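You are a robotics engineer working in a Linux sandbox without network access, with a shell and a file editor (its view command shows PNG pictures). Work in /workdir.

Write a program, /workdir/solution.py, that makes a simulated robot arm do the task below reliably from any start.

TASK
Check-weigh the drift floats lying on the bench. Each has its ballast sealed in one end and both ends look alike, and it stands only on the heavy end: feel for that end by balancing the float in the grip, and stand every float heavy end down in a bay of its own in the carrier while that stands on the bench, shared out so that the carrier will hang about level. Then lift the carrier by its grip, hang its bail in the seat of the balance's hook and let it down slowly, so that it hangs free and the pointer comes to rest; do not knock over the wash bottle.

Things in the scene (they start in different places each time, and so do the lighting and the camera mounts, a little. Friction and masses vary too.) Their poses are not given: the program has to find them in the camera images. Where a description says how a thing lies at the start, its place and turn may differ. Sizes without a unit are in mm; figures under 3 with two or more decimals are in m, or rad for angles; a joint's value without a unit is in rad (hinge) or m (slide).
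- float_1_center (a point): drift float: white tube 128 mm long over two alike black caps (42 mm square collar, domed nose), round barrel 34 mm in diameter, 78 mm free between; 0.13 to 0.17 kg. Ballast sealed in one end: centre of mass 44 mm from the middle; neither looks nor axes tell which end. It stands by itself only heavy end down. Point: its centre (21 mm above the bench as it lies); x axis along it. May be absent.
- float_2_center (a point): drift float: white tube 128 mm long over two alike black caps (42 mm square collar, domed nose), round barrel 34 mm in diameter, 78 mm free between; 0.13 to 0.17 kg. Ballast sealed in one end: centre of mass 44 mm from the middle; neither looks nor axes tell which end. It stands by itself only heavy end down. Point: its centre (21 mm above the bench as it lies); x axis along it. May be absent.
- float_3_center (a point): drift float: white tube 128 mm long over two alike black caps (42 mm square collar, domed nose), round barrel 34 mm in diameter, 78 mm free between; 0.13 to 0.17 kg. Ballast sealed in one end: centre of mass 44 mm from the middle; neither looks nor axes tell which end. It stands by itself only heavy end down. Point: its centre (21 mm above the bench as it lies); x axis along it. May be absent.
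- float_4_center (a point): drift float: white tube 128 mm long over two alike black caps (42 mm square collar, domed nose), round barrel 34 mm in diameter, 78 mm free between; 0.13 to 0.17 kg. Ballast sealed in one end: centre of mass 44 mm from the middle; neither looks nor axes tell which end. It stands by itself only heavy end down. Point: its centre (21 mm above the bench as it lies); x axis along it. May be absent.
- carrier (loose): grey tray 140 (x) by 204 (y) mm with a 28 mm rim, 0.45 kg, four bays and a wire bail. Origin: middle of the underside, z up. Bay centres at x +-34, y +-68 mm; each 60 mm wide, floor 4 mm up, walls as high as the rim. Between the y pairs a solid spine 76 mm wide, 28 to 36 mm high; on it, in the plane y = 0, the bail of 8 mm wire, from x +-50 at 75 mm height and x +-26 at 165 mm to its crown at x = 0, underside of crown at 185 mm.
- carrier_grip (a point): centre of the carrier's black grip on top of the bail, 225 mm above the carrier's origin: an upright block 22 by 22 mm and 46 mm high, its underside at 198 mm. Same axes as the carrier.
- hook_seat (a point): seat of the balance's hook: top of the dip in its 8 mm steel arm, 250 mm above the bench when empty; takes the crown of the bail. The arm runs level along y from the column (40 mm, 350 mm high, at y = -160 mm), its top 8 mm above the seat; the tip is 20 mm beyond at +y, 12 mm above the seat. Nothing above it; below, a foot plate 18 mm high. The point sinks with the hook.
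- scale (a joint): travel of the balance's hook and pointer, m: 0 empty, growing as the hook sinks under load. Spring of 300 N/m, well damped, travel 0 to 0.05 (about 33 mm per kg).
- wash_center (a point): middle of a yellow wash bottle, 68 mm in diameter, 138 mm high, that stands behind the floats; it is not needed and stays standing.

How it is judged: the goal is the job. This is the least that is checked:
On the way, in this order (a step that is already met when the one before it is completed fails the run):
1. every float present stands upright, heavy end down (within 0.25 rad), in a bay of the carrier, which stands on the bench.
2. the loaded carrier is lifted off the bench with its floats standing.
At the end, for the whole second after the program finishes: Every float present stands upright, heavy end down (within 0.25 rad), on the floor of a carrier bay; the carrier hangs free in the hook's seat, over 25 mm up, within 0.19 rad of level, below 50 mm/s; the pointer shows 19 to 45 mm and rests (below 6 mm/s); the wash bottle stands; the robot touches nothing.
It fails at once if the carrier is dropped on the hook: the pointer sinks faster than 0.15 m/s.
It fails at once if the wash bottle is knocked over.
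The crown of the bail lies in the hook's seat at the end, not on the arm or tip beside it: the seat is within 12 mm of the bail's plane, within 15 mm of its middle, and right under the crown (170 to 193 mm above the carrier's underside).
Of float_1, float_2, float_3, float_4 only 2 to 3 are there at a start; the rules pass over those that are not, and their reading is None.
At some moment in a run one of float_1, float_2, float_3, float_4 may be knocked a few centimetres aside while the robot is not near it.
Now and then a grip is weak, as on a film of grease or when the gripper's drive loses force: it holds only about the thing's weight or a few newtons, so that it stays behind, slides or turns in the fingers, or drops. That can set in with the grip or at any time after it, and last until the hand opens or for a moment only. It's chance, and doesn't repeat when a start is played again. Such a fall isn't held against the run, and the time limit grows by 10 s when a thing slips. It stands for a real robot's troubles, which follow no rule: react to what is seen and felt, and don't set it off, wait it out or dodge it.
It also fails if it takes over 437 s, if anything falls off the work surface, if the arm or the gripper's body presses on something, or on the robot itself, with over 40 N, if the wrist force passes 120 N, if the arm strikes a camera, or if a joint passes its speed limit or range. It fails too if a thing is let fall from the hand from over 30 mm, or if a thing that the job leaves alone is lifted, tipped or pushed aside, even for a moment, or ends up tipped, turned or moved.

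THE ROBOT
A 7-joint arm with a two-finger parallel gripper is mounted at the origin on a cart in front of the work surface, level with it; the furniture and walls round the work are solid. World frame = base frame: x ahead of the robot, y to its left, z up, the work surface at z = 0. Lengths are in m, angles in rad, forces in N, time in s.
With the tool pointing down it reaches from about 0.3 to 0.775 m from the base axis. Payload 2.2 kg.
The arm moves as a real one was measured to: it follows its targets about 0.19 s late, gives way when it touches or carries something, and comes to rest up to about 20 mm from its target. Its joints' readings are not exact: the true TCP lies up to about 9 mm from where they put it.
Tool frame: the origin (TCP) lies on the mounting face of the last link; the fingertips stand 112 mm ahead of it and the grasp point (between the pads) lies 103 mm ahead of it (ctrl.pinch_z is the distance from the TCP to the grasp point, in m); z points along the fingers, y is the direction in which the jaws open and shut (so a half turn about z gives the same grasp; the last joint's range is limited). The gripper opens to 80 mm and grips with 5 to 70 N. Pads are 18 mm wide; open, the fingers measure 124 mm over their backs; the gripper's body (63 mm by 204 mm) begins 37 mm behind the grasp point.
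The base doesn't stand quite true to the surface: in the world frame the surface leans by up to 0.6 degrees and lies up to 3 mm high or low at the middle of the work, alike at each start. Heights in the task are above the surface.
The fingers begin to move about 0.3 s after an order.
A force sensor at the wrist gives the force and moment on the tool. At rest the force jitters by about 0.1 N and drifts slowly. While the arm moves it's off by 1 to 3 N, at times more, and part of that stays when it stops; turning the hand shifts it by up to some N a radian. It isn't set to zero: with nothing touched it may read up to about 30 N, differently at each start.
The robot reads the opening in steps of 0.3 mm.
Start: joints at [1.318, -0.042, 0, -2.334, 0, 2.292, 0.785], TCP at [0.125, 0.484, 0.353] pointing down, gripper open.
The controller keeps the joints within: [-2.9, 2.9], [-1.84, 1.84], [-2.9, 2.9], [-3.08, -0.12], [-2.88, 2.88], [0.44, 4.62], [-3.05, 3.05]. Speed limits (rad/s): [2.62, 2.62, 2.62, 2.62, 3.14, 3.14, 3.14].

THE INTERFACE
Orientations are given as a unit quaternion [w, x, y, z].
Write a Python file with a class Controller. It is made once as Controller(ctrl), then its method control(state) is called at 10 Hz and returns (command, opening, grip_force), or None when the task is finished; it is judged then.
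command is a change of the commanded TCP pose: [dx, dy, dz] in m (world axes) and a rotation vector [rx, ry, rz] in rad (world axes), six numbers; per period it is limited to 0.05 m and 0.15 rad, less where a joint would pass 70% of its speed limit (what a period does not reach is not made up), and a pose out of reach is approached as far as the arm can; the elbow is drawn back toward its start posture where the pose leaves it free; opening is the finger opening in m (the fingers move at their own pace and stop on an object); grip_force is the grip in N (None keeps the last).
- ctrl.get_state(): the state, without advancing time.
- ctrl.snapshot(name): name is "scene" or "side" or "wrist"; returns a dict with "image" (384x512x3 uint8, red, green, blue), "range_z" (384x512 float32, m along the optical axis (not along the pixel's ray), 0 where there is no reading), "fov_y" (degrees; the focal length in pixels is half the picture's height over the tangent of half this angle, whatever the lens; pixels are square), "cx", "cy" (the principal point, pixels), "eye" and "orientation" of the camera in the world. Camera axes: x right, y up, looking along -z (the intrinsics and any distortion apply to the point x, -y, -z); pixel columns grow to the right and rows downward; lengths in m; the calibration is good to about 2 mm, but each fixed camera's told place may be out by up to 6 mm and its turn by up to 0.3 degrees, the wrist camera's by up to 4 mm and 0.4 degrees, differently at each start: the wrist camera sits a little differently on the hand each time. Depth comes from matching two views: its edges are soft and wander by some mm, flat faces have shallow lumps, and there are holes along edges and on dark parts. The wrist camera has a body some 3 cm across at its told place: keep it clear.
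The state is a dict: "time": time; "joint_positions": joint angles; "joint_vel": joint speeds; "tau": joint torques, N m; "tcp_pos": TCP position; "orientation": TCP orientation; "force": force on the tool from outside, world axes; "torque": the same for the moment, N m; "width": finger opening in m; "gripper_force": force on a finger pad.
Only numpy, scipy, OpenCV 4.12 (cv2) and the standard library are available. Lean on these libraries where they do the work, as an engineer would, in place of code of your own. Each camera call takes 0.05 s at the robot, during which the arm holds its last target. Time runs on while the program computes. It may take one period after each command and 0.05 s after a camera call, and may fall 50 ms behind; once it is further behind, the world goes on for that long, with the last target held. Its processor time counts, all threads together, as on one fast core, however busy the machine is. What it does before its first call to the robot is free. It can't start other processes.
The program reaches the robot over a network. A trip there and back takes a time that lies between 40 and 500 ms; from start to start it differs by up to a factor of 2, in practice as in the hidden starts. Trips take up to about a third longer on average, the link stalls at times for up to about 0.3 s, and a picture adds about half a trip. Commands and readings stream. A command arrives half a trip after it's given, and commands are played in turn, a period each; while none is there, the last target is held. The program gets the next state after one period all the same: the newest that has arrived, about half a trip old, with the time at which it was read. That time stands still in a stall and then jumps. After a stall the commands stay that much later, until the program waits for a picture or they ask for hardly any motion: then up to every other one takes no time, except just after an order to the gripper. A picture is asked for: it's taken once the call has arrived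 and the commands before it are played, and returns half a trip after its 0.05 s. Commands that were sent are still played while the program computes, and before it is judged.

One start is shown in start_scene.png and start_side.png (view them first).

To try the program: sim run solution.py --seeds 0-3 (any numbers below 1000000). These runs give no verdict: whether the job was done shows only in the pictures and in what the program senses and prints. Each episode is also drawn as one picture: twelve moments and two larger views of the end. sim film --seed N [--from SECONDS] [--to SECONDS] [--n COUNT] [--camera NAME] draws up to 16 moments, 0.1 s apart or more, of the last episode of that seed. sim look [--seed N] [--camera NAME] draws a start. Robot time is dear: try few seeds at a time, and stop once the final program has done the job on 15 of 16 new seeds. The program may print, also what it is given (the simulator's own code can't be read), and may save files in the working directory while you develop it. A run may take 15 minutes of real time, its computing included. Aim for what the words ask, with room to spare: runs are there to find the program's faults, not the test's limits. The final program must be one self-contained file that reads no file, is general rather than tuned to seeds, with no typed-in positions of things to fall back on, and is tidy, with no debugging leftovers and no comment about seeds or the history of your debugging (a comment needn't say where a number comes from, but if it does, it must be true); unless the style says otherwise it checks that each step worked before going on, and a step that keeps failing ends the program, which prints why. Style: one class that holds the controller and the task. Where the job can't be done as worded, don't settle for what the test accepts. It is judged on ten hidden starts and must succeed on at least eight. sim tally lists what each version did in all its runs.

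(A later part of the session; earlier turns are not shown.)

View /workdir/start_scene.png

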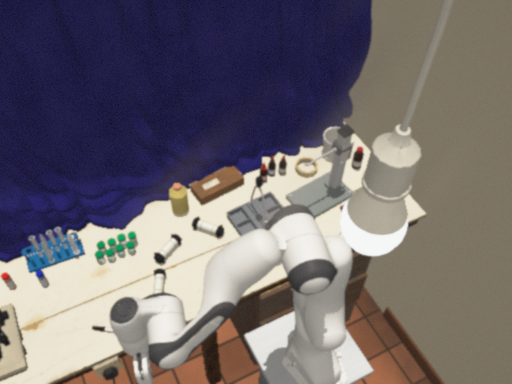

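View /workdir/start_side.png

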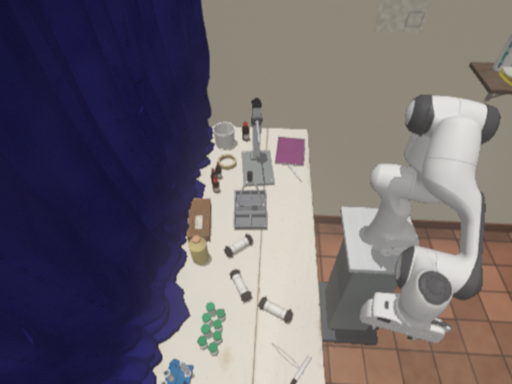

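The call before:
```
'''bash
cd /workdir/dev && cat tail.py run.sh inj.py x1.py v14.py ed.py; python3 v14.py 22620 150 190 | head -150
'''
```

```text

import pickle as _pk, time as _tm, traceback as _tb, sys as _sys
np.set_printoptions(suppress=True,precision=4,linewidth=200)
_Base=Controller
class Controller(_Base):
    def __init__(s,ctrl):
        s.L=[]; s.S=[]; super().__init__(ctrl); s.tag='%05d'%(abs(s.state['force'][0])*1e7%1e5); print('tag',s.tag)
    def control(s,st):
        try: r=super().control(st)
        except Exception: _tb.print_exc(file=_sys.stdout); r=None
        if s.held and st['gripper_force']<20 and not getattr(s,'wk',0): s._say('  WEAK force %.1f'%st['gripper_force'])
        s.wk=s.held and st['gripper_force']<20
        s.L.append((st,s.pose.copy(),s.bias.copy()))
        if r is None or len(s.L)%300==0: s.dump()
        if r is None:
            q=np.array([l[0]['joint_positions'] for l in s.L]); print('qmin',q.min(0).round(2),'qmax',q.max(0).round(2),'maxbias',np.abs([l[2] for l in s.L]).max(0).round(3))
        return r
    def dump(s):
        with open('/workdir/data/r_%s_%05d.pkl'%(s.tag,getattr(s,'n',0)),'wb') as f: _pk.dump((s.L[getattr(s,'n',0):],s.S),f)
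        s.n=len(s.L); s.S=[]
    def _calibrate(s,shot):
        s.S.append(('cal',shot,s.state,{})); super()._calibrate(shot); print('mount',s.mount_error)
    def _view(s,shot):
        fr=_sys._getframe(2); nm=fr.f_code.co_name
        s.S.append((nm,shot,s.state,dict(held=s.held and dict(p=s.held.p.copy(),R=s.held.R.copy()),carrier=s.carrier,hook=s.hook)))
        return super()._view(shot)
    def _settle(s,*a):
        t=s.state['time']; yield from super()._settle(*a)
        if VERBOSE>1: s._say('  settle %s %.1fs err %s q %s'%(_sys._getframe(1).f_code.co_name,s.state['time']-t,s._error(),s.state['joint_positions'].round(2)))
    def _touch_down(s,*a,**k):
        r=yield from super()._touch_down(*a,**k); VERBOSE and s._say('  touch %.4f err %s'%(r,s._error()[:2])); return r
    def _ballast_moment(s,w):
        m=super()._ballast_moment(w); VERBOSE and s._say('  moment %.3f fz %.2f'%(m,w[2])); return m
    def _grasp(s,item,g,*a):
        yield from super()._grasp(item,g,*a)
        if VERBOSE>1: s._say('  grasp %s w %.4f f %.0f held %s %s'%(g,s.state['width'],s.state['gripper_force'],s.held.p,s.held.R[:,0]))
    def _fit(s,d,p,f,free,**k):
        r=super()._fit(d,p,f,free,**k)
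        if free==[0,2,4] and VERBOSE>1: s._say('  in hand n %d dp %s turn %.3f'%(len(p),s._into(s.held,r.p),np.cross(s.held.R[:,0],r.R[:,0])[1]))
        return r
    def _fit_carrier(s,v,c,**k):
        r=super()._fit_carrier(v,c,**k)
        if VERBOSE: s._say('  carrier %s %s d %s ypr %s'%(_sys._getframe(1).f_code.co_name,r.p,r.p-c.p,s._pose_of(r,hand=False)[3:]))
        return r
    def _fit_hook(s,v,c):
        r=super()._fit_hook(v,c)
        if VERBOSE: s._say('  hook %s d %s h %.4f'%(r.p,r.p-c.p,s._height(r.p)))
        return r
    def _survey(s):
        yield from super()._survey()
        if VERBOSE: s._say('  survey %s'%[(s._bay_of(f),s._into(s.carrier,f.p).round(3)) for f in s.floats])
    def _let_down(s,t,w):
        s._say('  let down weight %.2f'%w); yield from super()._let_down(t,w)
    def _room_at_bay(s,p,w):
        r=super()._room_at_bay(p,w)
        if VERBOSE: s._say('  room %.4f pitch %.2f'%(r,p[4]))
        return r
    def _correct(s,e):
        super()._correct(e)
        if not s.bias.any(): s._say('  RESYNC %s'%e)
#!/bin/bash
cd /workdir; (cat solution.py; echo "VERBOSE=${V:-1}"; cat dev/tail.py; [ -n "$X" ] && cat $X) > dev/traced.py; sim run dev/traced.py --seeds $1

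_B2=Controller
class Controller(_B2):
    # FAULTS: list of (test(self), kind); each fires once, in order
    until=-1; k=0
    def control(s,st):
        r=super().control(st)
        if r is None: return r
        if s.k<len(FAULTS) and s.held and FAULTS[s.k][0](s):
            s.kind=FAULTS[s.k][1]; s.k+=1; s.until=st['time']+(0.35 if s.kind=='drop' else 3); s._say('INJECT %s at %s'%(s.kind,s.pose))
        if st['time']<s.until: return (r[0],s.held.width+.02 if s.held else r[1],r[2]) if s.kind=='drop' else (r[0],r[1],5.)
        return r
def rel(s): return s._into(s.carrier,s.pose[:3])
def crown(s): return s._crown_from_seat(s._compose(s._frame_of(s.pose),s.held))

_B2=Controller
class Controller(_B2):
    # FAULTS: list of (test(self), kind); each fires once, in order
    until=-1; k=0
    def control(s,st):
        r=super().control(st)
        if r is None: return r
        if s.k<len(FAULTS) and s.held and FAULTS[s.k][0](s):
            s.kind=FAULTS[s.k][1]; s.k+=1; s.until=st['time']+(0.35 if s.kind=='drop' else 3); s._say('INJECT %s at %s'%(s.kind,s.pose))
        if st['time']<s.until: return (r[0],s.held.width+.02 if s.held else r[1],r[2]) if s.kind=='drop' else (r[0],r[1],5.)
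        return r
def rel(s): return s._into(s.carrier,s.pose[:3])
def crown(s): return s._crown_from_seat(s._compose(s._frame_of(s.pose),s.held))
FAULTS=[(lambda s:s.held.R[2,0]<-.3 and s.held.width<.038 and s.pose[2]>.06 and any(s._bay_of(f)==0 for f in s.floats),'weak'),
 (lambda s:s.held.kind=='carrier' and crown(s)[1]<.15,'drop')]
from offline import *
import sys
L,S=load(sys.argv[1]); c=Controller(Fake(S[0][2]))
B=np.array([l[2] for l in L]); T=np.array([l[0]['time'] for l in L]); Q=np.array([l[0]['joint_positions'] for l in L])
print('bias',[(T[i].round(1),B[i].round(3)) for i in np.abs(B).argmax(0)[[2,4]]],'q6',T[Q[:,5].argmax()])
for a,b in zip(sys.argv[2::2],sys.argv[3::2]):
  for i in np.flatnonzero((T>float(a))&(T<float(b)))[::3]:
    st,p,b=L[i]; c.state=st; print('%.1f'%st['time'],p.round(3),c._pose_of(c._hand()).round(3),b.round(3),st['joint_positions'].round(2),st['force'].round(1))
import re
s=open('/workdir/solution.py').read()
def rep(a,b):
    global s
    assert s.count(a)==1,(s.count(a),a); s=s.replace(a,b)
def fn(name,body):
    "replace a method"
    global s
    m=re.search(r'    def %s\(.*?(?=\n    def |\n    @static|\n    # ---|\Z)'%name,s,re.S); assert m,name
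    s=s[:m.start()]+(body.strip('\n')+'\n' if body.strip() else '')+s[m.end()+(0 if body.strip() else 1):]
def save(): open('/workdir/solution.py','w').write(s)
bias [(np.float64(158.2), array([-0.001, -0.003, -0.07 , -0.023,  0.017, -0.017])), (np.float64(285.3), array([-0.009,  0.013,  0.023,  0.005, -0.043,  0.019]))] q6 173.4667
150.0 [ 0.533 -0.154  0.206 -0.063  1.081  0.   ] [ 0.541 -0.157  0.198 -0.016  1.101 -0.051] [ 0.004 -0.002  0.002 -0.011 -0.004 -0.001] [-0.67  0.45  0.26 -2.57 -0.34  4.08  0.69] [-3.5  8.5  3. ]
150.3 [ 0.533 -0.154  0.233 -0.063  1.081  0.   ] [ 0.541 -0.157  0.198 -0.016  1.101 -0.051] [ 0.004 -0.002  0.002 -0.011 -0.004 -0.001] [-0.67  0.45  0.26 -2.57 -0.34  4.08  0.69] [-3.4  8.6  2.8]
150.6 [ 0.533 -0.154  0.283 -0.063  1.081  0.   ] [ 0.541 -0.156  0.2   -0.02   1.102 -0.044] [ 0.004 -0.002  0.002 -0.011 -0.004 -0.001] [-0.67  0.45  0.26 -2.57 -0.35  4.08  0.7 ] [-3.9  8.9  2.2]
150.9 [ 0.533 -0.154  0.334 -0.063  1.081  0.   ] [ 0.545 -0.158  0.225 -0.03   1.105 -0.027] [ 0.004 -0.002  0.002 -0.011 -0.004 -0.001] [-0.69  0.38  0.26 -2.57 -0.39  4.02  0.76] [-3.4  9.8  1.6]
151.2 [ 0.533 -0.154  0.36  -0.063  1.081  0.   ] [ 0.548 -0.158  0.278 -0.035  1.106 -0.01 ] [ 0.004 -0.002  0.002 -0.011 -0.004 -0.001] [-0.73  0.22  0.27 -2.57 -0.52  3.9   0.92] [-4.4  7.6  3.5]
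151.5 [ 0.531 -0.144  0.363 -0.054  1.066  0.   ] [ 0.542 -0.154  0.328 -0.037  1.096 -0.001] [ 0.004 -0.002  0.002 -0.011 -0.004 -0.001] [-0.77  0.06  0.26 -2.57 -0.71  3.8   1.14] [-2.7  9.2  3.8]
151.8 [ 0.525 -0.107  0.363 -0.02   1.007  0.   ] [ 0.537 -0.155  0.355 -0.031  1.093 -0.016] [ 0.004 -0.002  0.002 -0.011 -0.004 -0.001] [-0.77 -0.02  0.23 -2.55 -0.84  3.74  1.28] [-3.4  8.   3.9]
152.1 [ 0.515 -0.05   0.363  0.032  0.918  0.   ] [ 0.536 -0.145  0.355 -0.02   1.071 -0.013] [ 0.004 -0.002  0.002 -0.011 -0.004 -0.001] [-0.73 -0.04  0.2  -2.55 -0.89  3.72  1.33] [-3.1  8.3  1.4]
152.4 [0.506 0.006 0.363 0.084 0.829 0.   ] [ 0.531 -0.103  0.351  0.012  0.996  0.007] [ 0.004 -0.002  0.002 -0.011 -0.004 -0.001] [-0.64 -0.09  0.15 -2.54 -1.06  3.63  1.52] [-3.7  9.4  3.2]
152.7 [0.498 0.053 0.363 0.128 0.755 0.   ] [ 0.516 -0.045  0.351  0.055  0.896  0.019] [ 0.004 -0.002  0.002 -0.011 -0.004 -0.001] [-0.48 -0.16  0.08 -2.48 -1.53  3.52  2.03] [-2.6 10.   1.7]
153.0 [0.495 0.072 0.363 0.145 0.725 0.   ] [ 0.507 -0.005  0.353  0.085  0.831  0.011] [ 0.004 -0.002  0.002 -0.011 -0.004 -0.001] [-0.56 -0.18  0.27 -2.33 -2.07  3.51  2.66] [-3.1  8.   2.2]
153.3 [0.495 0.072 0.345 0.145 0.725 0.   ] [0.508 0.045 0.359 0.131 0.786 0.006] [ 0.004 -0.002  0.002 -0.011 -0.004 -0.001] [-0.89 -0.21  0.72 -2.23 -2.27  3.56  2.98] [-2.6  9.8  2.1]
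153.6 [0.495 0.072 0.298 0.145 0.725 0.   ] [0.504 0.056 0.359 0.139 0.755 0.005] [ 0.004 -0.002  0.002 -0.011 -0.004 -0.001] [-1.08 -0.27  0.91 -2.22 -2.23  3.63  2.99] [-3.3  8.7  2.2]
153.9 [0.495 0.072 0.242 0.145 0.725 0.   ] [0.503 0.06  0.348 0.141 0.755 0.01 ] [ 0.004 -0.002  0.002 -0.011 -0.004 -0.001] [-1.11 -0.28  0.94 -2.27 -2.13  3.62  2.88] [-3.3  8.4  4. ]
154.2 [0.495 0.072 0.186 0.145 0.725 0.   ] [ 0.505  0.061  0.315  0.147  0.78  -0.007] [ 0.004 -0.002  0.002 -0.011 -0.004 -0.001] [-0.99 -0.22  0.83 -2.41 -1.83  3.49  2.52] [-3.  10.5  2.8]
154.5 [0.495 0.072 0.149 0.145 0.725 0.   ] [0.509 0.073 0.281 0.136 0.774 0.042] [ 0.004 -0.002  0.002 -0.011 -0.004 -0.001] [-0.95 -0.15  0.83 -2.59 -1.21  3.46  1.87] [-2.3  9.3  3.5]
154.8 [0.495 0.072 0.139 0.145 0.725 0.   ] [0.506 0.079 0.241 0.148 0.748 0.02 ] [ 0.004 -0.002  0.002 -0.011 -0.004 -0.001] [-1.32 -0.11  1.32 -2.71 -0.61  3.49  1.33] [-3.5 10.2  2. ]
155.1 [0.495 0.072 0.139 0.145 0.725 0.   ] [0.504 0.076 0.223 0.141 0.746 0.031] [ 0.004 -0.002  0.002 -0.011 -0.004 -0.001] [-1.78 -0.11  1.79 -2.73 -0.5   3.55  1.23] [-4.  10.   2.2]
155.9 [0.495 0.072 0.137 0.145 0.725 0.   ] [0.5   0.071 0.21  0.152 0.744 0.018] [ 0.004 -0.002  0.002 -0.011 -0.004 -0.001] [-1.91 -0.18  1.89 -2.73 -0.58  3.61  1.31] [-2.9  8.9  2. ]
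156.2 [0.495 0.072 0.126 0.145 0.725 0.   ] [0.5   0.071 0.21  0.152 0.744 0.02 ] [ 0.004 -0.002  0.002 -0.011 -0.004 -0.001] [-1.91 -0.18  1.89 -2.73 -0.59  3.61  1.32] [-2.8  8.9  2.3]
156.5 [0.495 0.072 0.113 0.145 0.725 0.   ] [0.499 0.073 0.209 0.148 0.746 0.027] [ 0.004 -0.002  0.002 -0.011 -0.004 -0.001] [-1.91 -0.2   1.89 -2.72 -0.62  3.63  1.36] [-2.8  9.3  2.5]
156.8 [0.495 0.072 0.107 0.145 0.725 0.   ] [0.498 0.073 0.2   0.145 0.752 0.028] [ 0.004 -0.002  0.002 -0.011 -0.004 -0.001] [-1.96 -0.26  1.93 -2.72 -0.64  3.69  1.41] [-2.9  9.2  2. ]
157.2 [0.495 0.072 0.107 0.145 0.725 0.   ] [0.498 0.072 0.187 0.148 0.751 0.018] [ 0.004 -0.002  0.002 -0.011 -0.004 -0.001] [-1.99 -0.35  1.97 -2.71 -0.65  3.75  1.46] [-3.5  8.2  2.2]
157.4 [0.495 0.072 0.107 0.145 0.725 0.   ] [0.499 0.072 0.181 0.154 0.749 0.008] [ 0.004 -0.002  0.002 -0.011 -0.004 -0.001] [-2.   -0.39  1.97 -2.7  -0.66  3.77  1.49] [-3.   9.3  1.8]
157.8 [0.495 0.072 0.107 0.145 0.725 0.   ] [0.5   0.073 0.18  0.155 0.749 0.009] [ 0.004 -0.002  0.002 -0.011 -0.004 -0.001] [-2.   -0.4   1.97 -2.69 -0.67  3.78  1.51] [-2.8  9.2  2. ]
158.0 [0.495 0.072 0.107 0.145 0.725 0.   ] [0.5   0.074 0.18  0.154 0.748 0.012] [ 0.004 -0.002  0.002 -0.011 -0.004 -0.001] [-2.   -0.41  1.97 -2.69 -0.68  3.78  1.52] [-3.1  9.1  2.2]
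158.3 [0.495 0.072 0.107 0.145 0.725 0.   ] [0.5   0.073 0.18  0.153 0.748 0.012] [-0.001 -0.003 -0.07  -0.023  0.017 -0.017] [-2.   -0.41  1.97 -2.69 -0.68  3.78  1.52] [-2.7  9.   2.1]
158.7 [0.495 0.072 0.107 0.145 0.725 0.   ] [0.499 0.076 0.17  0.14  0.756 0.032] [-0.001 -0.003 -0.07  -0.023  0.017 -0.017] [-2.04 -0.45  2.02 -2.69 -0.65  3.83  1.53] [-3.   9.   4.1]
158.9 [0.495 0.072 0.107 0.145 0.725 0.   ] [0.492 0.072 0.114 0.15  0.719 0.003] [-0.001 -0.003 -0.07  -0.023  0.017 -0.017] [-2.12 -0.67  2.14 -2.66 -0.59  3.96  1.59] [-2.9  8.9  0.7]
159.2 [0.495 0.072 0.107 0.145 0.725 0.   ] [ 0.496  0.071  0.109  0.16   0.72  -0.009] [-0.001 -0.003 -0.07  -0.023  0.017 -0.017] [-2.12 -0.71  2.14 -2.63 -0.59  3.97  1.61] [-3.1  9.5  2. ]
159.6 [0.495 0.072 0.107 0.145 0.725 0.   ] [ 0.497  0.071  0.109  0.156  0.722 -0.006] [-0.001 -0.003 -0.07  -0.023  0.017 -0.017] [-2.12 -0.71  2.14 -2.63 -0.59  3.97  1.62] [-3.1  9.6  2.2]
159.8 [0.495 0.072 0.107 0.145 0.725 0.   ] [ 0.497  0.071  0.11   0.152  0.724 -0.003] [-0.001 -0.003 -0.07  -0.023  0.017 -0.017] [-2.12 -0.71  2.14 -2.63 -0.59  3.97  1.62] [-2.8  9.1  1.9]
160.1 [0.495 0.072 0.107 0.145 0.725 0.   ] [ 0.497  0.07   0.111  0.149  0.725 -0.002] [-0.001 -0.003 -0.07  -0.023  0.017 -0.017] [-2.12 -0.71  2.14 -2.63 -0.59  3.98  1.62] [-2.8  9.3  2. ]
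160.4 [0.495 0.072 0.107 0.145 0.725 0.   ] [ 0.497  0.07   0.111  0.147  0.726 -0.001] [-0.001 -0.003 -0.07  -0.023  0.017 -0.017] [-2.12 -0.71  2.13 -2.63 -0.59  3.98  1.62] [-2.8  9.2  1.9]
160.7 [0.495 0.072 0.102 0.145 0.725 0.   ] [ 0.497  0.07   0.111  0.147  0.727 -0.001] [-0.002 -0.003 -0.07  -0.023  0.017 -0.017] [-2.12 -0.72  2.13 -2.63 -0.59  3.98  1.63] [-2.7  9.2  2. ]
161.1 [0.495 0.072 0.097 0.145 0.725 0.   ] [ 0.497  0.07   0.111  0.147  0.727 -0.001] [-0.002 -0.003 -0.07  -0.023  0.018 -0.018] [-2.12 -0.72  2.13 -2.63 -0.59  3.98  1.63] [-2.7  9.2  2.3]
161.4 [0.495 0.072 0.091 0.145 0.725 0.   ] [ 0.496  0.069  0.107  0.149  0.725 -0.003] [-0.003 -0.002 -0.07  -0.023  0.018 -0.018] [-2.12 -0.73  2.13 -2.63 -0.59  3.99  1.63] [-2.9  9.5  2.1]
161.7 [0.495 0.072 0.089 0.145 0.725 0.   ] [ 0.495  0.07   0.103  0.154  0.722 -0.005] [-0.003 -0.002 -0.07  -0.022  0.017 -0.019] [-2.12 -0.76  2.14 -2.63 -0.59  4.    1.64] [-2.5  9.1  2.1]
161.9 [0.495 0.072 0.086 0.145 0.725 0.   ] [ 0.495  0.071  0.098  0.156  0.721 -0.007] [-0.003 -0.001 -0.07  -0.021  0.017 -0.02 ] [-2.12 -0.78  2.15 -2.62 -0.58  4.01  1.65] [-2.8  8.9  2.4]
162.2 [0.495 0.072 0.084 0.145 0.725 0.   ] [ 0.495  0.071  0.095  0.155  0.721 -0.007] [-0.003 -0.001 -0.07  -0.02   0.016 -0.021] [-2.12 -0.79  2.15 -2.62 -0.57  4.02  1.66] [-2.5  9.   2. ]
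162.6 [0.495 0.072 0.082 0.145 0.725 0.   ] [ 0.495  0.072  0.093  0.154  0.722 -0.007] [-0.003 -0.001 -0.07  -0.019  0.016 -0.022] [-2.12 -0.8   2.15 -2.62 -0.56  4.03  1.66] [-2.7  9.   2.3]
162.9 [0.495 0.072 0.079 0.145 0.725 0.   ] [ 0.495  0.072  0.09   0.152  0.723 -0.006] [-0.003 -0.001 -0.07  -0.018  0.015 -0.022] [-2.12 -0.81  2.16 -2.61 -0.56  4.03  1.67] [-2.7  9.2  2.2]
163.1 [0.495 0.072 0.077 0.145 0.725 0.   ] [ 0.495  0.073  0.088  0.151  0.723 -0.005] [-0.003 -0.001 -0.07  -0.017  0.015 -0.023] [-2.12 -0.82  2.16 -2.61 -0.55  4.04  1.67] [-2.9  9.1  2.1]
163.4 [0.495 0.072 0.074 0.145 0.725 0.   ] [ 0.495  0.073  0.087  0.15   0.727 -0.004] [-0.003 -0.001 -0.07  -0.017  0.015 -0.023] [-2.12 -0.83  2.16 -2.61 -0.55  4.05  1.67] [-3.3  9.   3.6]
163.7 [0.495 0.072 0.083 0.145 0.725 0.   ] [ 0.495  0.073  0.087  0.148  0.732 -0.001] [-0.003 -0.001 -0.07  -0.017  0.015 -0.023] [-2.12 -0.84  2.16 -2.61 -0.54  4.06  1.68] [-3.4  8.7  5.3]
164.1 [0.495 0.072 0.083 0.145 0.725 0.   ] [0.496 0.073 0.087 0.146 0.736 0.001] [-0.003 -0.001 -0.07  -0.017  0.015 -0.023] [-2.12 -0.85  2.16 -2.61 -0.54  4.06  1.68] [-4.   8.7  7. ]
164.3 [0.495 0.072 0.083 0.145 0.725 0.   ] [0.496 0.073 0.087 0.145 0.737 0.002] [-0.003 -0.001 -0.07  -0.017  0.015 -0.023] [-2.12 -0.85  2.16 -2.61 -0.54  4.06  1.68] [-2.8  8.9  3.5]
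164.7 [0.495 0.072 0.083 0.145 0.725 0.   ] [0.497 0.073 0.087 0.145 0.738 0.003] [-0.003 -0.001 -0.07  -0.017  0.015 -0.023] [-2.12 -0.85  2.16 -2.6  -0.54  4.06  1.68] [-2.8  9.3  3.3]
164.9 [0.495 0.072 0.083 0.145 0.725 0.   ] [0.497 0.073 0.087 0.145 0.738 0.003] [-0.003 -0.001 -0.07  -0.017  0.015 -0.023] [-2.12 -0.85  2.16 -2.6  -0.54  4.06  1.68] [-2.7  8.8  3.3]
165.2 [0.489 0.071 0.089 0.145 0.725 0.   ] [0.497 0.073 0.087 0.145 0.738 0.003] [-0.003 -0.001 -0.07  -0.017  0.015 -0.023] [-2.12 -0.85  2.16 -2.6  -0.54  4.06  1.68] [-2.9  8.9  3.7]
165.6 [0.475 0.069 0.105 0.145 0.725 0.   ] [0.497 0.073 0.087 0.145 0.738 0.003] [-0.003 -0.001 -0.07  -0.017  0.015 -0.023] [-2.12 -0.85  2.16 -2.6  -0.54  4.06  1.68] [-2.6  8.9  3.4]
165.8 [0.461 0.067 0.121 0.145 0.725 0.   ] [ 0.498  0.071  0.091  0.148  0.744 -0.004] [-0.003 -0.001 -0.07  -0.017  0.015 -0.023] [-2.11 -0.84  2.15 -2.61 -0.54  4.06  1.68] [-2.4  8.9  3.5]
166.1 [0.455 0.066 0.128 0.145 0.725 0.   ] [ 0.488  0.07   0.105  0.144  0.75  -0.003] [-0.003 -0.001 -0.07  -0.017  0.015 -0.023] [-2.06 -0.81  2.1  -2.65 -0.56  4.06  1.68] [-3.5  8.4  3.2]
166.4 [0.455 0.066 0.156 0.145 0.725 0.   ] [0.474 0.07  0.122 0.122 0.757 0.02 ] [-0.003 -0.001 -0.07  -0.017  0.015 -0.023] [-2.01 -0.75  2.04 -2.71 -0.57  4.06  1.67] [-2.7  9.4  3.7]
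166.8 [0.455 0.066 0.228 0.145 0.725 0.   ] [0.466 0.069 0.132 0.117 0.76  0.029] [-0.003 -0.001 -0.07  -0.017  0.015 -0.023] [-1.99 -0.7   2.02 -2.75 -0.58  4.05  1.64] [-3.4  9.2  3. ]
167.0 [0.455 0.066 0.286 0.145 0.725 0.   ] [ 0.469  0.066  0.156  0.141  0.762 -0.008] [-0.003 -0.001 -0.07  -0.017  0.015 -0.023] [-1.9  -0.62  1.9  -2.77 -0.63  3.97  1.62] [-2.5  8.4  2.5]
167.3 [0.455 0.066 0.3   0.145 0.716 0.   ] [ 0.473  0.07   0.229  0.178  0.788 -0.048] [-0.003 -0.001 -0.07  -0.017  0.015 -0.023] [-1.47 -0.4   1.41 -2.79 -0.78  3.73  1.6 ] [-3.5  8.5  6.2]
167.7 [0.455 0.066 0.3   0.145 0.629 0.   ] [0.457 0.07  0.262 0.153 0.753 0.012] [-0.003 -0.001 -0.07  -0.017  0.015 -0.023] [-1.   -0.32  0.87 -2.76 -1.16  3.58  1.85] [-3.3 10.1  3.1]
167.9 [0.455 0.066 0.3   0.145 0.466 0.   ] [0.454 0.071 0.277 0.153 0.737 0.013] [-0.003 -0.001 -0.07  -0.017  0.015 -0.023] [-0.72 -0.29  0.58 -2.69 -1.45  3.48  2.1 ] [-1.9  8.9  3.7]
168.2 [0.455 0.066 0.3   0.145 0.294 0.   ] [0.451 0.073 0.271 0.144 0.664 0.01 ] [-0.003 -0.001 -0.07  -0.017  0.015 -0.023] [-0.84 -0.25  0.73 -2.51 -2.02  3.48  2.71] [-2.7  8.8  2.8]
168.6 [0.455 0.066 0.3   0.145 0.179 0.   ] [0.463 0.078 0.279 0.138 0.558 0.055] [-0.003 -0.001 -0.07  -0.017  0.015 -0.023] [-1.36 -0.28  1.24 -2.32 -2.21  3.68  2.98] [-3.   9.3  3.5]
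168.8 [0.457 0.063 0.303 0.138 0.154 0.   ] [0.46  0.071 0.287 0.127 0.406 0.094] [-0.003 -0.001 -0.07  -0.017  0.015 -0.023] [-1.69 -0.5   1.46 -2.2  -2.14  4.    2.98] [-2.5  8.4  2.4]
169.2 [0.471 0.032 0.331 0.074 0.186 0.   ] [0.459 0.073 0.281 0.141 0.282 0.056] [-0.003 -0.001 -0.07  -0.017  0.015 -0.023] [-1.81 -0.73  1.5  -2.11 -2.08  4.22  2.99] [-2.2  9.6  1.8]
169.4 [ 0.497 -0.028  0.384 -0.046  0.246  0.   ] [0.462 0.071 0.277 0.139 0.238 0.025] [-0.003 -0.001 -0.07  -0.017  0.015 -0.023] [-1.85 -0.83  1.51 -2.08 -2.06  4.29  3.  ] [-2.9  9.6  1.9]
169.8 [ 0.515 -0.07   0.421 -0.131  0.289  0.   ] [0.476 0.04  0.303 0.075 0.266 0.031] [-0.003 -0.001 -0.07  -0.017  0.015 -0.023] [-1.93 -0.85  1.46 -2.03 -2.04  4.35  3.01] [-3.6  8.8  2. ]
170.1 [ 0.52  -0.08   0.43  -0.153  0.3    0.   ] [ 0.501 -0.024  0.363 -0.059  0.345  0.063] [-0.003 -0.001 -0.07  -0.017  0.015 -0.023] [-2.11 -0.92  1.36 -1.9  -1.94  4.51  3.01] [-2.9  8.6  3.5]
170.4 [ 0.52  -0.08   0.43  -0.153  0.3    0.   ] [ 0.514 -0.075  0.392 -0.125  0.381  0.031] [-0.003 -0.001 -0.07  -0.017  0.015 -0.023] [-2.27 -1.    1.31 -1.79 -1.87  4.59  3.01] [-3.   7.4  2.2]
171.3 [ 0.514 -0.053  0.43  -0.098  0.3    0.   ] [ 0.518 -0.084  0.398 -0.138  0.393  0.02 ] [0. 0. 0. 0. 0. 0.] [-2.3  -1.    1.31 -1.77 -1.87  4.59  3.02] [-2.7  8.3  2.7]
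171.6 [0.499 0.015 0.43  0.038 0.3   0.   ] [ 0.507 -0.088  0.397 -0.127  0.346 -0.006] [0. 0. 0. 0. 0. 0.] [-2.3  -0.99  1.31 -1.76 -1.92  4.6   3.02] [-2.4  7.   2.2]
171.9 [0.481 0.096 0.43  0.201 0.3   0.   ] [ 0.498 -0.067  0.408 -0.08   0.331 -0.012] [0. 0. 0. 0. 0. 0.] [-2.23 -0.97  1.29 -1.77 -1.97  4.61  3.02] [-2.4  7.8  2.2]
172.2 [0.463 0.177 0.43  0.364 0.3   0.   ] [ 0.486  0.01   0.411  0.048  0.329 -0.007] [0. 0. 0. 0. 0. 0.] [-2.03 -0.97  1.24 -1.83 -1.99  4.61  3.02] [0.2 9.8 3.6]
172.5 [0.451 0.231 0.43  0.473 0.3   0.   ] [0.465 0.099 0.411 0.217 0.328 0.003] [0. 0. 0. 0. 0. 0.] [-1.81 -0.97  1.22 -1.88 -1.99  4.61  3.02] [-2.2  8.8  1.3]
172.8 [0.448 0.245 0.43  0.5   0.3   0.   ] [0.444 0.168 0.41  0.366 0.328 0.004] [0. 0. 0. 0. 0. 0.] [-1.66 -0.97  1.22 -1.88 -1.99  4.61  3.02] [-2.4  9.   3.2]
173.1 [0.448 0.245 0.43  0.5   0.3   0.   ] [ 0.426  0.221  0.409  0.497  0.323 -0.003] [0. 0. 0. 0. 0. 0.] [-1.56 -0.97  1.23 -1.86 -1.99  4.61  3.02] [-2.9 10.6  2.4]
173.9 [0.45  0.237 0.42  0.416 0.282 0.   ] [ 0.425  0.23   0.409  0.522  0.321 -0.007] [0. 0. 0. 0. 0. 0.] [-1.55 -0.97  1.24 -1.84 -1.99  4.61  3.02] [-2.9 10.2  2.2]
174.2 [0.455 0.218 0.397 0.207 0.236 0.   ] [ 0.425  0.23   0.409  0.519  0.321 -0.006] [0. 0. 0. 0. 0. 0.] [-1.55 -0.97  1.24 -1.84 -1.99  4.61  3.02] [-2.6 10.3  2.4]
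174.5 [ 0.462  0.196  0.368 -0.044  0.181  0.   ] [0.425 0.217 0.396 0.449 0.302 0.004] [0. 0. 0. 0. 0. 0.] [-1.56 -0.99  1.24 -1.88 -1.99  4.61  3.04] [-3.5 11.1  3.6]
174.8 [ 0.469  0.173  0.34  -0.295  0.127  0.   ] [0.424 0.174 0.356 0.277 0.265 0.017] [0. 0. 0. 0. 0. 0.] [-1.62 -1.09  1.23 -2.02 -1.94  4.61  3.04] [-2.5  9.6  2.1]
175.1 [ 0.475  0.151  0.311 -0.545  0.072  0.   ] [0.419 0.111 0.309 0.048 0.234 0.018] [0. 0. 0. 0. 0. 0.] [-1.71 -1.2   1.24 -2.19 -1.87  4.61  3.04] [-1.6  8.1  3.6]
175.4 [ 0.482  0.129  0.283 -0.796  0.017  0.   ] [ 0.408  0.05   0.265 -0.171  0.198  0.03 ] [0. 0. 0. 0. 0. 0.] [-1.82 -1.28  1.28 -2.32 -1.8   4.61  3.04] [-2.9  5.4  2.8]
175.7 [ 0.488  0.106  0.254 -1.047 -0.038  0.   ] [ 0.392 -0.01   0.224 -0.384  0.16   0.049] [0. 0. 0. 0. 0. 0.] [-1.96 -1.34  1.35 -2.42 -1.74  4.61  3.04] [-2.7  7.   2. ]
176.0 [ 0.495  0.085  0.227 -1.284 -0.09   0.   ] [ 0.369 -0.069  0.184 -0.61   0.118  0.076] [0. 0. 0. 0. 0. 0.] [-2.12 -1.37  1.44 -2.49 -1.66  4.61  3.04] [-2.7  7.2 -0.3]
176.3 [ 0.498  0.074  0.213 -1.41  -0.117  0.   ] [ 0.343 -0.12   0.148 -0.824  0.077  0.107] [0. 0. 0. 0. 0. 0.] [-2.29 -1.39  1.54 -2.54 -1.57  4.61  3.04] [-4.5  7.1  2.5]
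176.6 [ 0.498  0.072  0.211 -1.424 -0.12   0.   ] [ 0.31  -0.17   0.103 -1.005  0.066  0.07 ] [0. 0. 0. 0. 0. 0.] [-2.46 -1.3   1.66 -2.56 -1.55  4.45  3.04] [-3.5  4.9  1.2]
176.9 [ 0.498  0.072  0.211 -1.424 -0.12   0.   ] [ 0.304 -0.185  0.087 -1.138  0.048  0.135] [0. 0. 0. 0. 0. 0.] [-2.6  -1.08  1.77 -2.58 -1.56  4.27  3.04] [-4.8  6.2  0.6]
177.7 [ 0.498  0.072  0.211 -1.424 -0.12   0.   ] [ 0.306 -0.182  0.088 -1.159  0.039  0.166] [0. 0. 0. 0. 0. 0.] [-2.62 -1.    1.79 -2.59 -1.57  4.22  3.04] [-4.9  6.   1.4]
178.0 [ 0.498  0.072  0.211 -1.424 -0.12   0.   ] [ 0.306 -0.182  0.087 -1.139  0.056  0.139] [0. 0. 0. 0. 0. 0.] [-2.61 -0.97  1.79 -2.59 -1.59  4.16  3.04] [-6.9  6.1  3.5]
178.3 [ 0.498  0.072  0.211 -1.424 -0.12   0.   ] [ 0.331 -0.127  0.03  -1.204  0.061  0.127] [0. 0. 0. 0. 0. 0.] [-2.8  -0.62  2.2  -2.63 -1.51  3.68  3.06] [-7.7  4.7 -0.9]
178.6 [ 0.498  0.072  0.211 -1.424 -0.12   0.   ] [ 0.419 -0.029  0.079 -1.154  0.148  0.272] [0. 0. 0. 0. 0. 0.] [-2.88 -0.28  2.6  -2.68 -1.17  3.36  2.86] [-0.8  7.9  4.9]
178.9 [ 0.498  0.072  0.211 -1.424 -0.12   0.   ] [ 0.42  -0.022  0.097 -1.154  0.16   0.293] [0. 0. 0. 0. 0. 0.] [-2.89 -0.19  2.63 -2.74 -1.    3.32  2.7 ] [-4.7  5.9  0.9]
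179.2 [ 0.498  0.072  0.211 -1.424 -0.12   0.   ] [ 0.418 -0.026  0.095 -1.158  0.159  0.287] [0. 0. 0. 0. 0. 0.] [-2.89 -0.19  2.63 -2.75 -0.95  3.32  2.65] [-4.   6.1  1.2]
179.5 [ 0.498  0.072  0.211 -1.424 -0.12   0.   ] [ 0.418 -0.027  0.095 -1.158  0.16   0.285] [0. 0. 0. 0. 0. 0.] [-2.89 -0.19  2.63 -2.76 -0.92  3.32  2.62] [-4.6  6.1  1.3]
179.8 [ 0.498  0.072  0.211 -1.424 -0.12   0.   ] [ 0.418 -0.027  0.094 -1.159  0.16   0.285] [0. 0. 0. 0. 0. 0.] [-2.89 -0.19  2.63 -2.76 -0.92  3.32  2.62] [-4.5  6.1  1.4]
180.1 [ 0.498  0.072  0.211 -1.424 -0.12   0.   ] [ 0.418 -0.027  0.094 -1.159  0.16   0.285] [0. 0. 0. 0. 0. 0.] [-2.89 -0.19  2.63 -2.76 -0.92  3.32  2.62] [-4.6  6.1  1.7]
180.4 [ 0.498  0.072  0.211 -1.424 -0.12   0.   ] [ 0.418 -0.027  0.094 -1.159  0.16   0.285] [0. 0. 0. 0. 0. 0.] [-2.89 -0.19  2.63 -2.76 -0.92  3.32  2.62] [-4.7  6.1  1.3]
180.7 [ 0.498  0.072  0.211 -1.424 -0.12   0.   ] [ 0.418 -0.027  0.094 -1.159  0.16   0.285] [0. 0. 0. 0. 0. 0.] [-2.89 -0.19  2.63 -2.76 -0.92  3.32  2.62] [-4.5  6.2  1.6]
181.0 [ 0.499  0.071  0.22  -1.424 -0.12   0.   ] [ 0.418 -0.027  0.094 -1.159  0.16   0.285] [0. 0. 0. 0. 0. 0.] [-2.89 -0.19  2.63 -2.76 -0.92  3.32  2.62] [-4.5  6.   1.5]
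181.3 [ 0.499  0.069  0.241 -1.424 -0.12   0.   ] [ 0.418 -0.026  0.094 -1.158  0.16   0.285] [0. 0. 0. 0. 0. 0.] [-2.89 -0.19  2.63 -2.76 -0.92  3.32  2.62] [-4.7  6.2  1.3]
181.6 [ 0.499  0.067  0.254 -1.424 -0.12   0.   ] [ 0.421 -0.026  0.099 -1.162  0.165  0.291] [0. 0. 0. 0. 0. 0.] [-2.89 -0.17  2.67 -2.78 -0.73  3.31  2.47] [-4.5  6.4  1.1]
181.9 [ 0.5    0.063  0.261 -1.384 -0.107  0.   ] [ 0.422 -0.03   0.118 -1.158  0.178  0.287] [0. 0. 0. 0. 0. 0.] [-2.87 -0.08  2.7  -2.83 -0.44  3.24  2.2 ] [-4.7  6.7  1.2]
182.2 [ 0.501  0.044  0.283 -1.225 -0.054  0.   ] [ 0.419 -0.032  0.136 -1.153  0.178  0.291] [0. 0. 0. 0. 0. 0.] [-2.74  0.    2.56 -2.84 -0.46  3.18  2.2 ] [-3.9  6.8  1.7]
182.5 [ 0.504  0.017  0.316 -0.987  0.024  0.   ] [ 0.417 -0.035  0.142 -1.099  0.193  0.283] [0. 0. 0. 0. 0. 0.] [-2.61  0.04  2.39 -2.84 -0.56  3.16  2.2 ] [-3.7  6.6  1.1]
182.8 [ 0.506 -0.011  0.348 -0.749  0.103  0.   ] [ 0.417 -0.042  0.157 -0.998  0.223  0.271] [0. 0. 0. 0. 0. 0.] [-2.52  0.12  2.25 -2.83 -0.7   3.09  2.17] [-4.   5.2  0.4]
183.1 [ 0.509 -0.038  0.381 -0.511  0.182  0.   ] [ 0.422 -0.059  0.184 -0.795  0.291  0.239] [0. 0. 0. 0. 0. 0.] [-2.46  0.25  2.13 -2.8  -0.85  2.98  2.01] [-3.   7.6  2. ]
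183.4 [ 0.511 -0.064  0.412 -0.286  0.256  0.   ] [ 0.423 -0.08   0.223 -0.531  0.366  0.21 ] [0. 0. 0. 0. 0. 0.] [-2.44  0.49  2.05 -2.78 -0.95  2.83  1.73] [-2.2  7.1  3.2]
183.7 [ 0.513 -0.078  0.428 -0.167  0.296  0.   ] [ 0.422 -0.096  0.258 -0.28   0.434  0.186] [0. 0. 0. 0. 0. 0.] [-2.44  0.7   2.01 -2.77 -0.96  2.69  1.4 ] [-1.7  8.   2.1]
184.0 [ 0.513 -0.079  0.43  -0.154  0.3    0.   ] [ 0.42  -0.114  0.292 -0.034  0.506  0.157] [0. 0. 0. 0. 0. 0.] [-2.44  0.9   1.99 -2.73 -0.93  2.56  1.06] [-3.8  8.6  2.4]
184.1 [ 0.513 -0.079  0.43  -0.154  0.3    0.   ] [ 0.418 -0.12   0.302  0.033  0.529  0.156] [0. 0. 0. 0. 0. 0.] [-2.44  0.96  1.98 -2.72 -0.9   2.52  0.96] [-1.8  9.5  2.1]
185.4 [ 0.51  -0.066  0.43  -0.127  0.3    0.   ] [ 0.413 -0.128  0.32   0.151  0.571  0.176] [0. 0. 0. 0. 0. 0.] [-2.47  1.03  2.   -2.7  -0.77  2.47  0.72] [-2.7  9.2  2.9]
185.7 [ 0.499 -0.012  0.43  -0.018  0.3    0.   ] [ 0.413 -0.128  0.321  0.149  0.569  0.18 ] [0. 0. 0. 0. 0. 0.] [-2.47  1.02  2.   -2.7  -0.76  2.47  0.71] [-3.5  9.7  0.9]
186.0 [0.483 0.069 0.43  0.146 0.3   0.   ] [ 0.458 -0.111  0.382 -0.017  0.423  0.145] [0. 0. 0. 0. 0. 0.] [-2.37  0.82  2.18 -2.48 -0.62  2.31  0.96] [-2.5  9.   0.8]
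186.3 [0.467 0.15  0.43  0.309 0.3   0.   ] [ 0.508 -0.012  0.421  0.035  0.317 -0.001] [0. 0. 0. 0. 0. 0.] [-2.17  0.55  2.28 -2.26 -0.54  2.16  1.12] [-1.7 11.2  2.3]
186.6 [0.453 0.218 0.43  0.446 0.3   0.   ] [ 0.5    0.072  0.416  0.189  0.296 -0.033] [0. 0. 0. 0. 0. 0.] [-2.03  0.53  2.31 -2.27 -0.54  2.14  1.13] [-1.9  9.1  0.7]
186.9 [0.448 0.245 0.43  0.5   0.3   0.   ] [ 0.48   0.148  0.418  0.345  0.3   -0.022] [0. 0. 0. 0. 0. 0.] [-1.88  0.54  2.31 -2.27 -0.54  2.14  1.13] [-3.9 10.9  2.7]
187.2 [0.448 0.245 0.43  0.5   0.3   0.   ] [ 0.459  0.21   0.415  0.474  0.293 -0.012] [0. 0. 0. 0. 0. 0.] [-1.72  0.54  2.28 -2.27 -0.54  2.14  1.13] [-2.3 10.7  2. ]
188.0 [0.448 0.243 0.428 0.486 0.296 0.   ] [ 0.459  0.231  0.414  0.524  0.295 -0.01 ] [0. 0. 0. 0. 0. 0.] [-1.6   0.55  2.21 -2.24 -0.57  2.13  1.14] [-2.9 10.1  2.3]
188.2 [0.451 0.232 0.415 0.362 0.264 0.   ] [ 0.459  0.231  0.415  0.524  0.296 -0.009] [0. 0. 0. 0. 0. 0.] [-1.6   0.56  2.21 -2.24 -0.57  2.13  1.14] [-3.  10.   2.2]
188.6 [0.458 0.211 0.389 0.128 0.202 0.   ] [ 0.459  0.23   0.413  0.508  0.291 -0.01 ] [0. 0. 0. 0. 0. 0.] [-1.59  0.56  2.21 -2.24 -0.58  2.12  1.16] [-2.5 10.9  2. ]
188.9 [ 0.465  0.189  0.361 -0.12   0.137  0.   ] [0.462 0.217 0.402 0.378 0.256 0.005] [0. 0. 0. 0. 0. 0.] [-1.59  0.56  2.18 -2.24 -0.59  2.09  1.27] [-2.8 10.4  2.2]
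189.2 [ 0.472  0.167  0.334 -0.369  0.072  0.   ] [0.47  0.195 0.378 0.148 0.199 0.003] [0. 0. 0. 0. 0. 0.] [-1.59  0.52  2.13 -2.24 -0.59  2.07  1.46] [-2.3  9.1  2. ]
189.5 [ 0.479  0.145  0.306 -0.617  0.008  0.   ] [ 0.477  0.174  0.351 -0.084  0.137  0.002] [0. 0. 0. 0. 0. 0.] [-1.58  0.46  2.06 -2.24 -0.55  2.07  1.63] [-3.1  9.4  2. ]
189.8 [ 0.486  0.123  0.279 -0.865 -0.058  0.   ] [ 0.481  0.151  0.321 -0.337  0.057 -0.002] [0. 0. 0. 0. 0. 0.] [-1.55  0.41  1.95 -2.24 -0.48  2.07  1.79] [-3.5  7.8  1.1]
```

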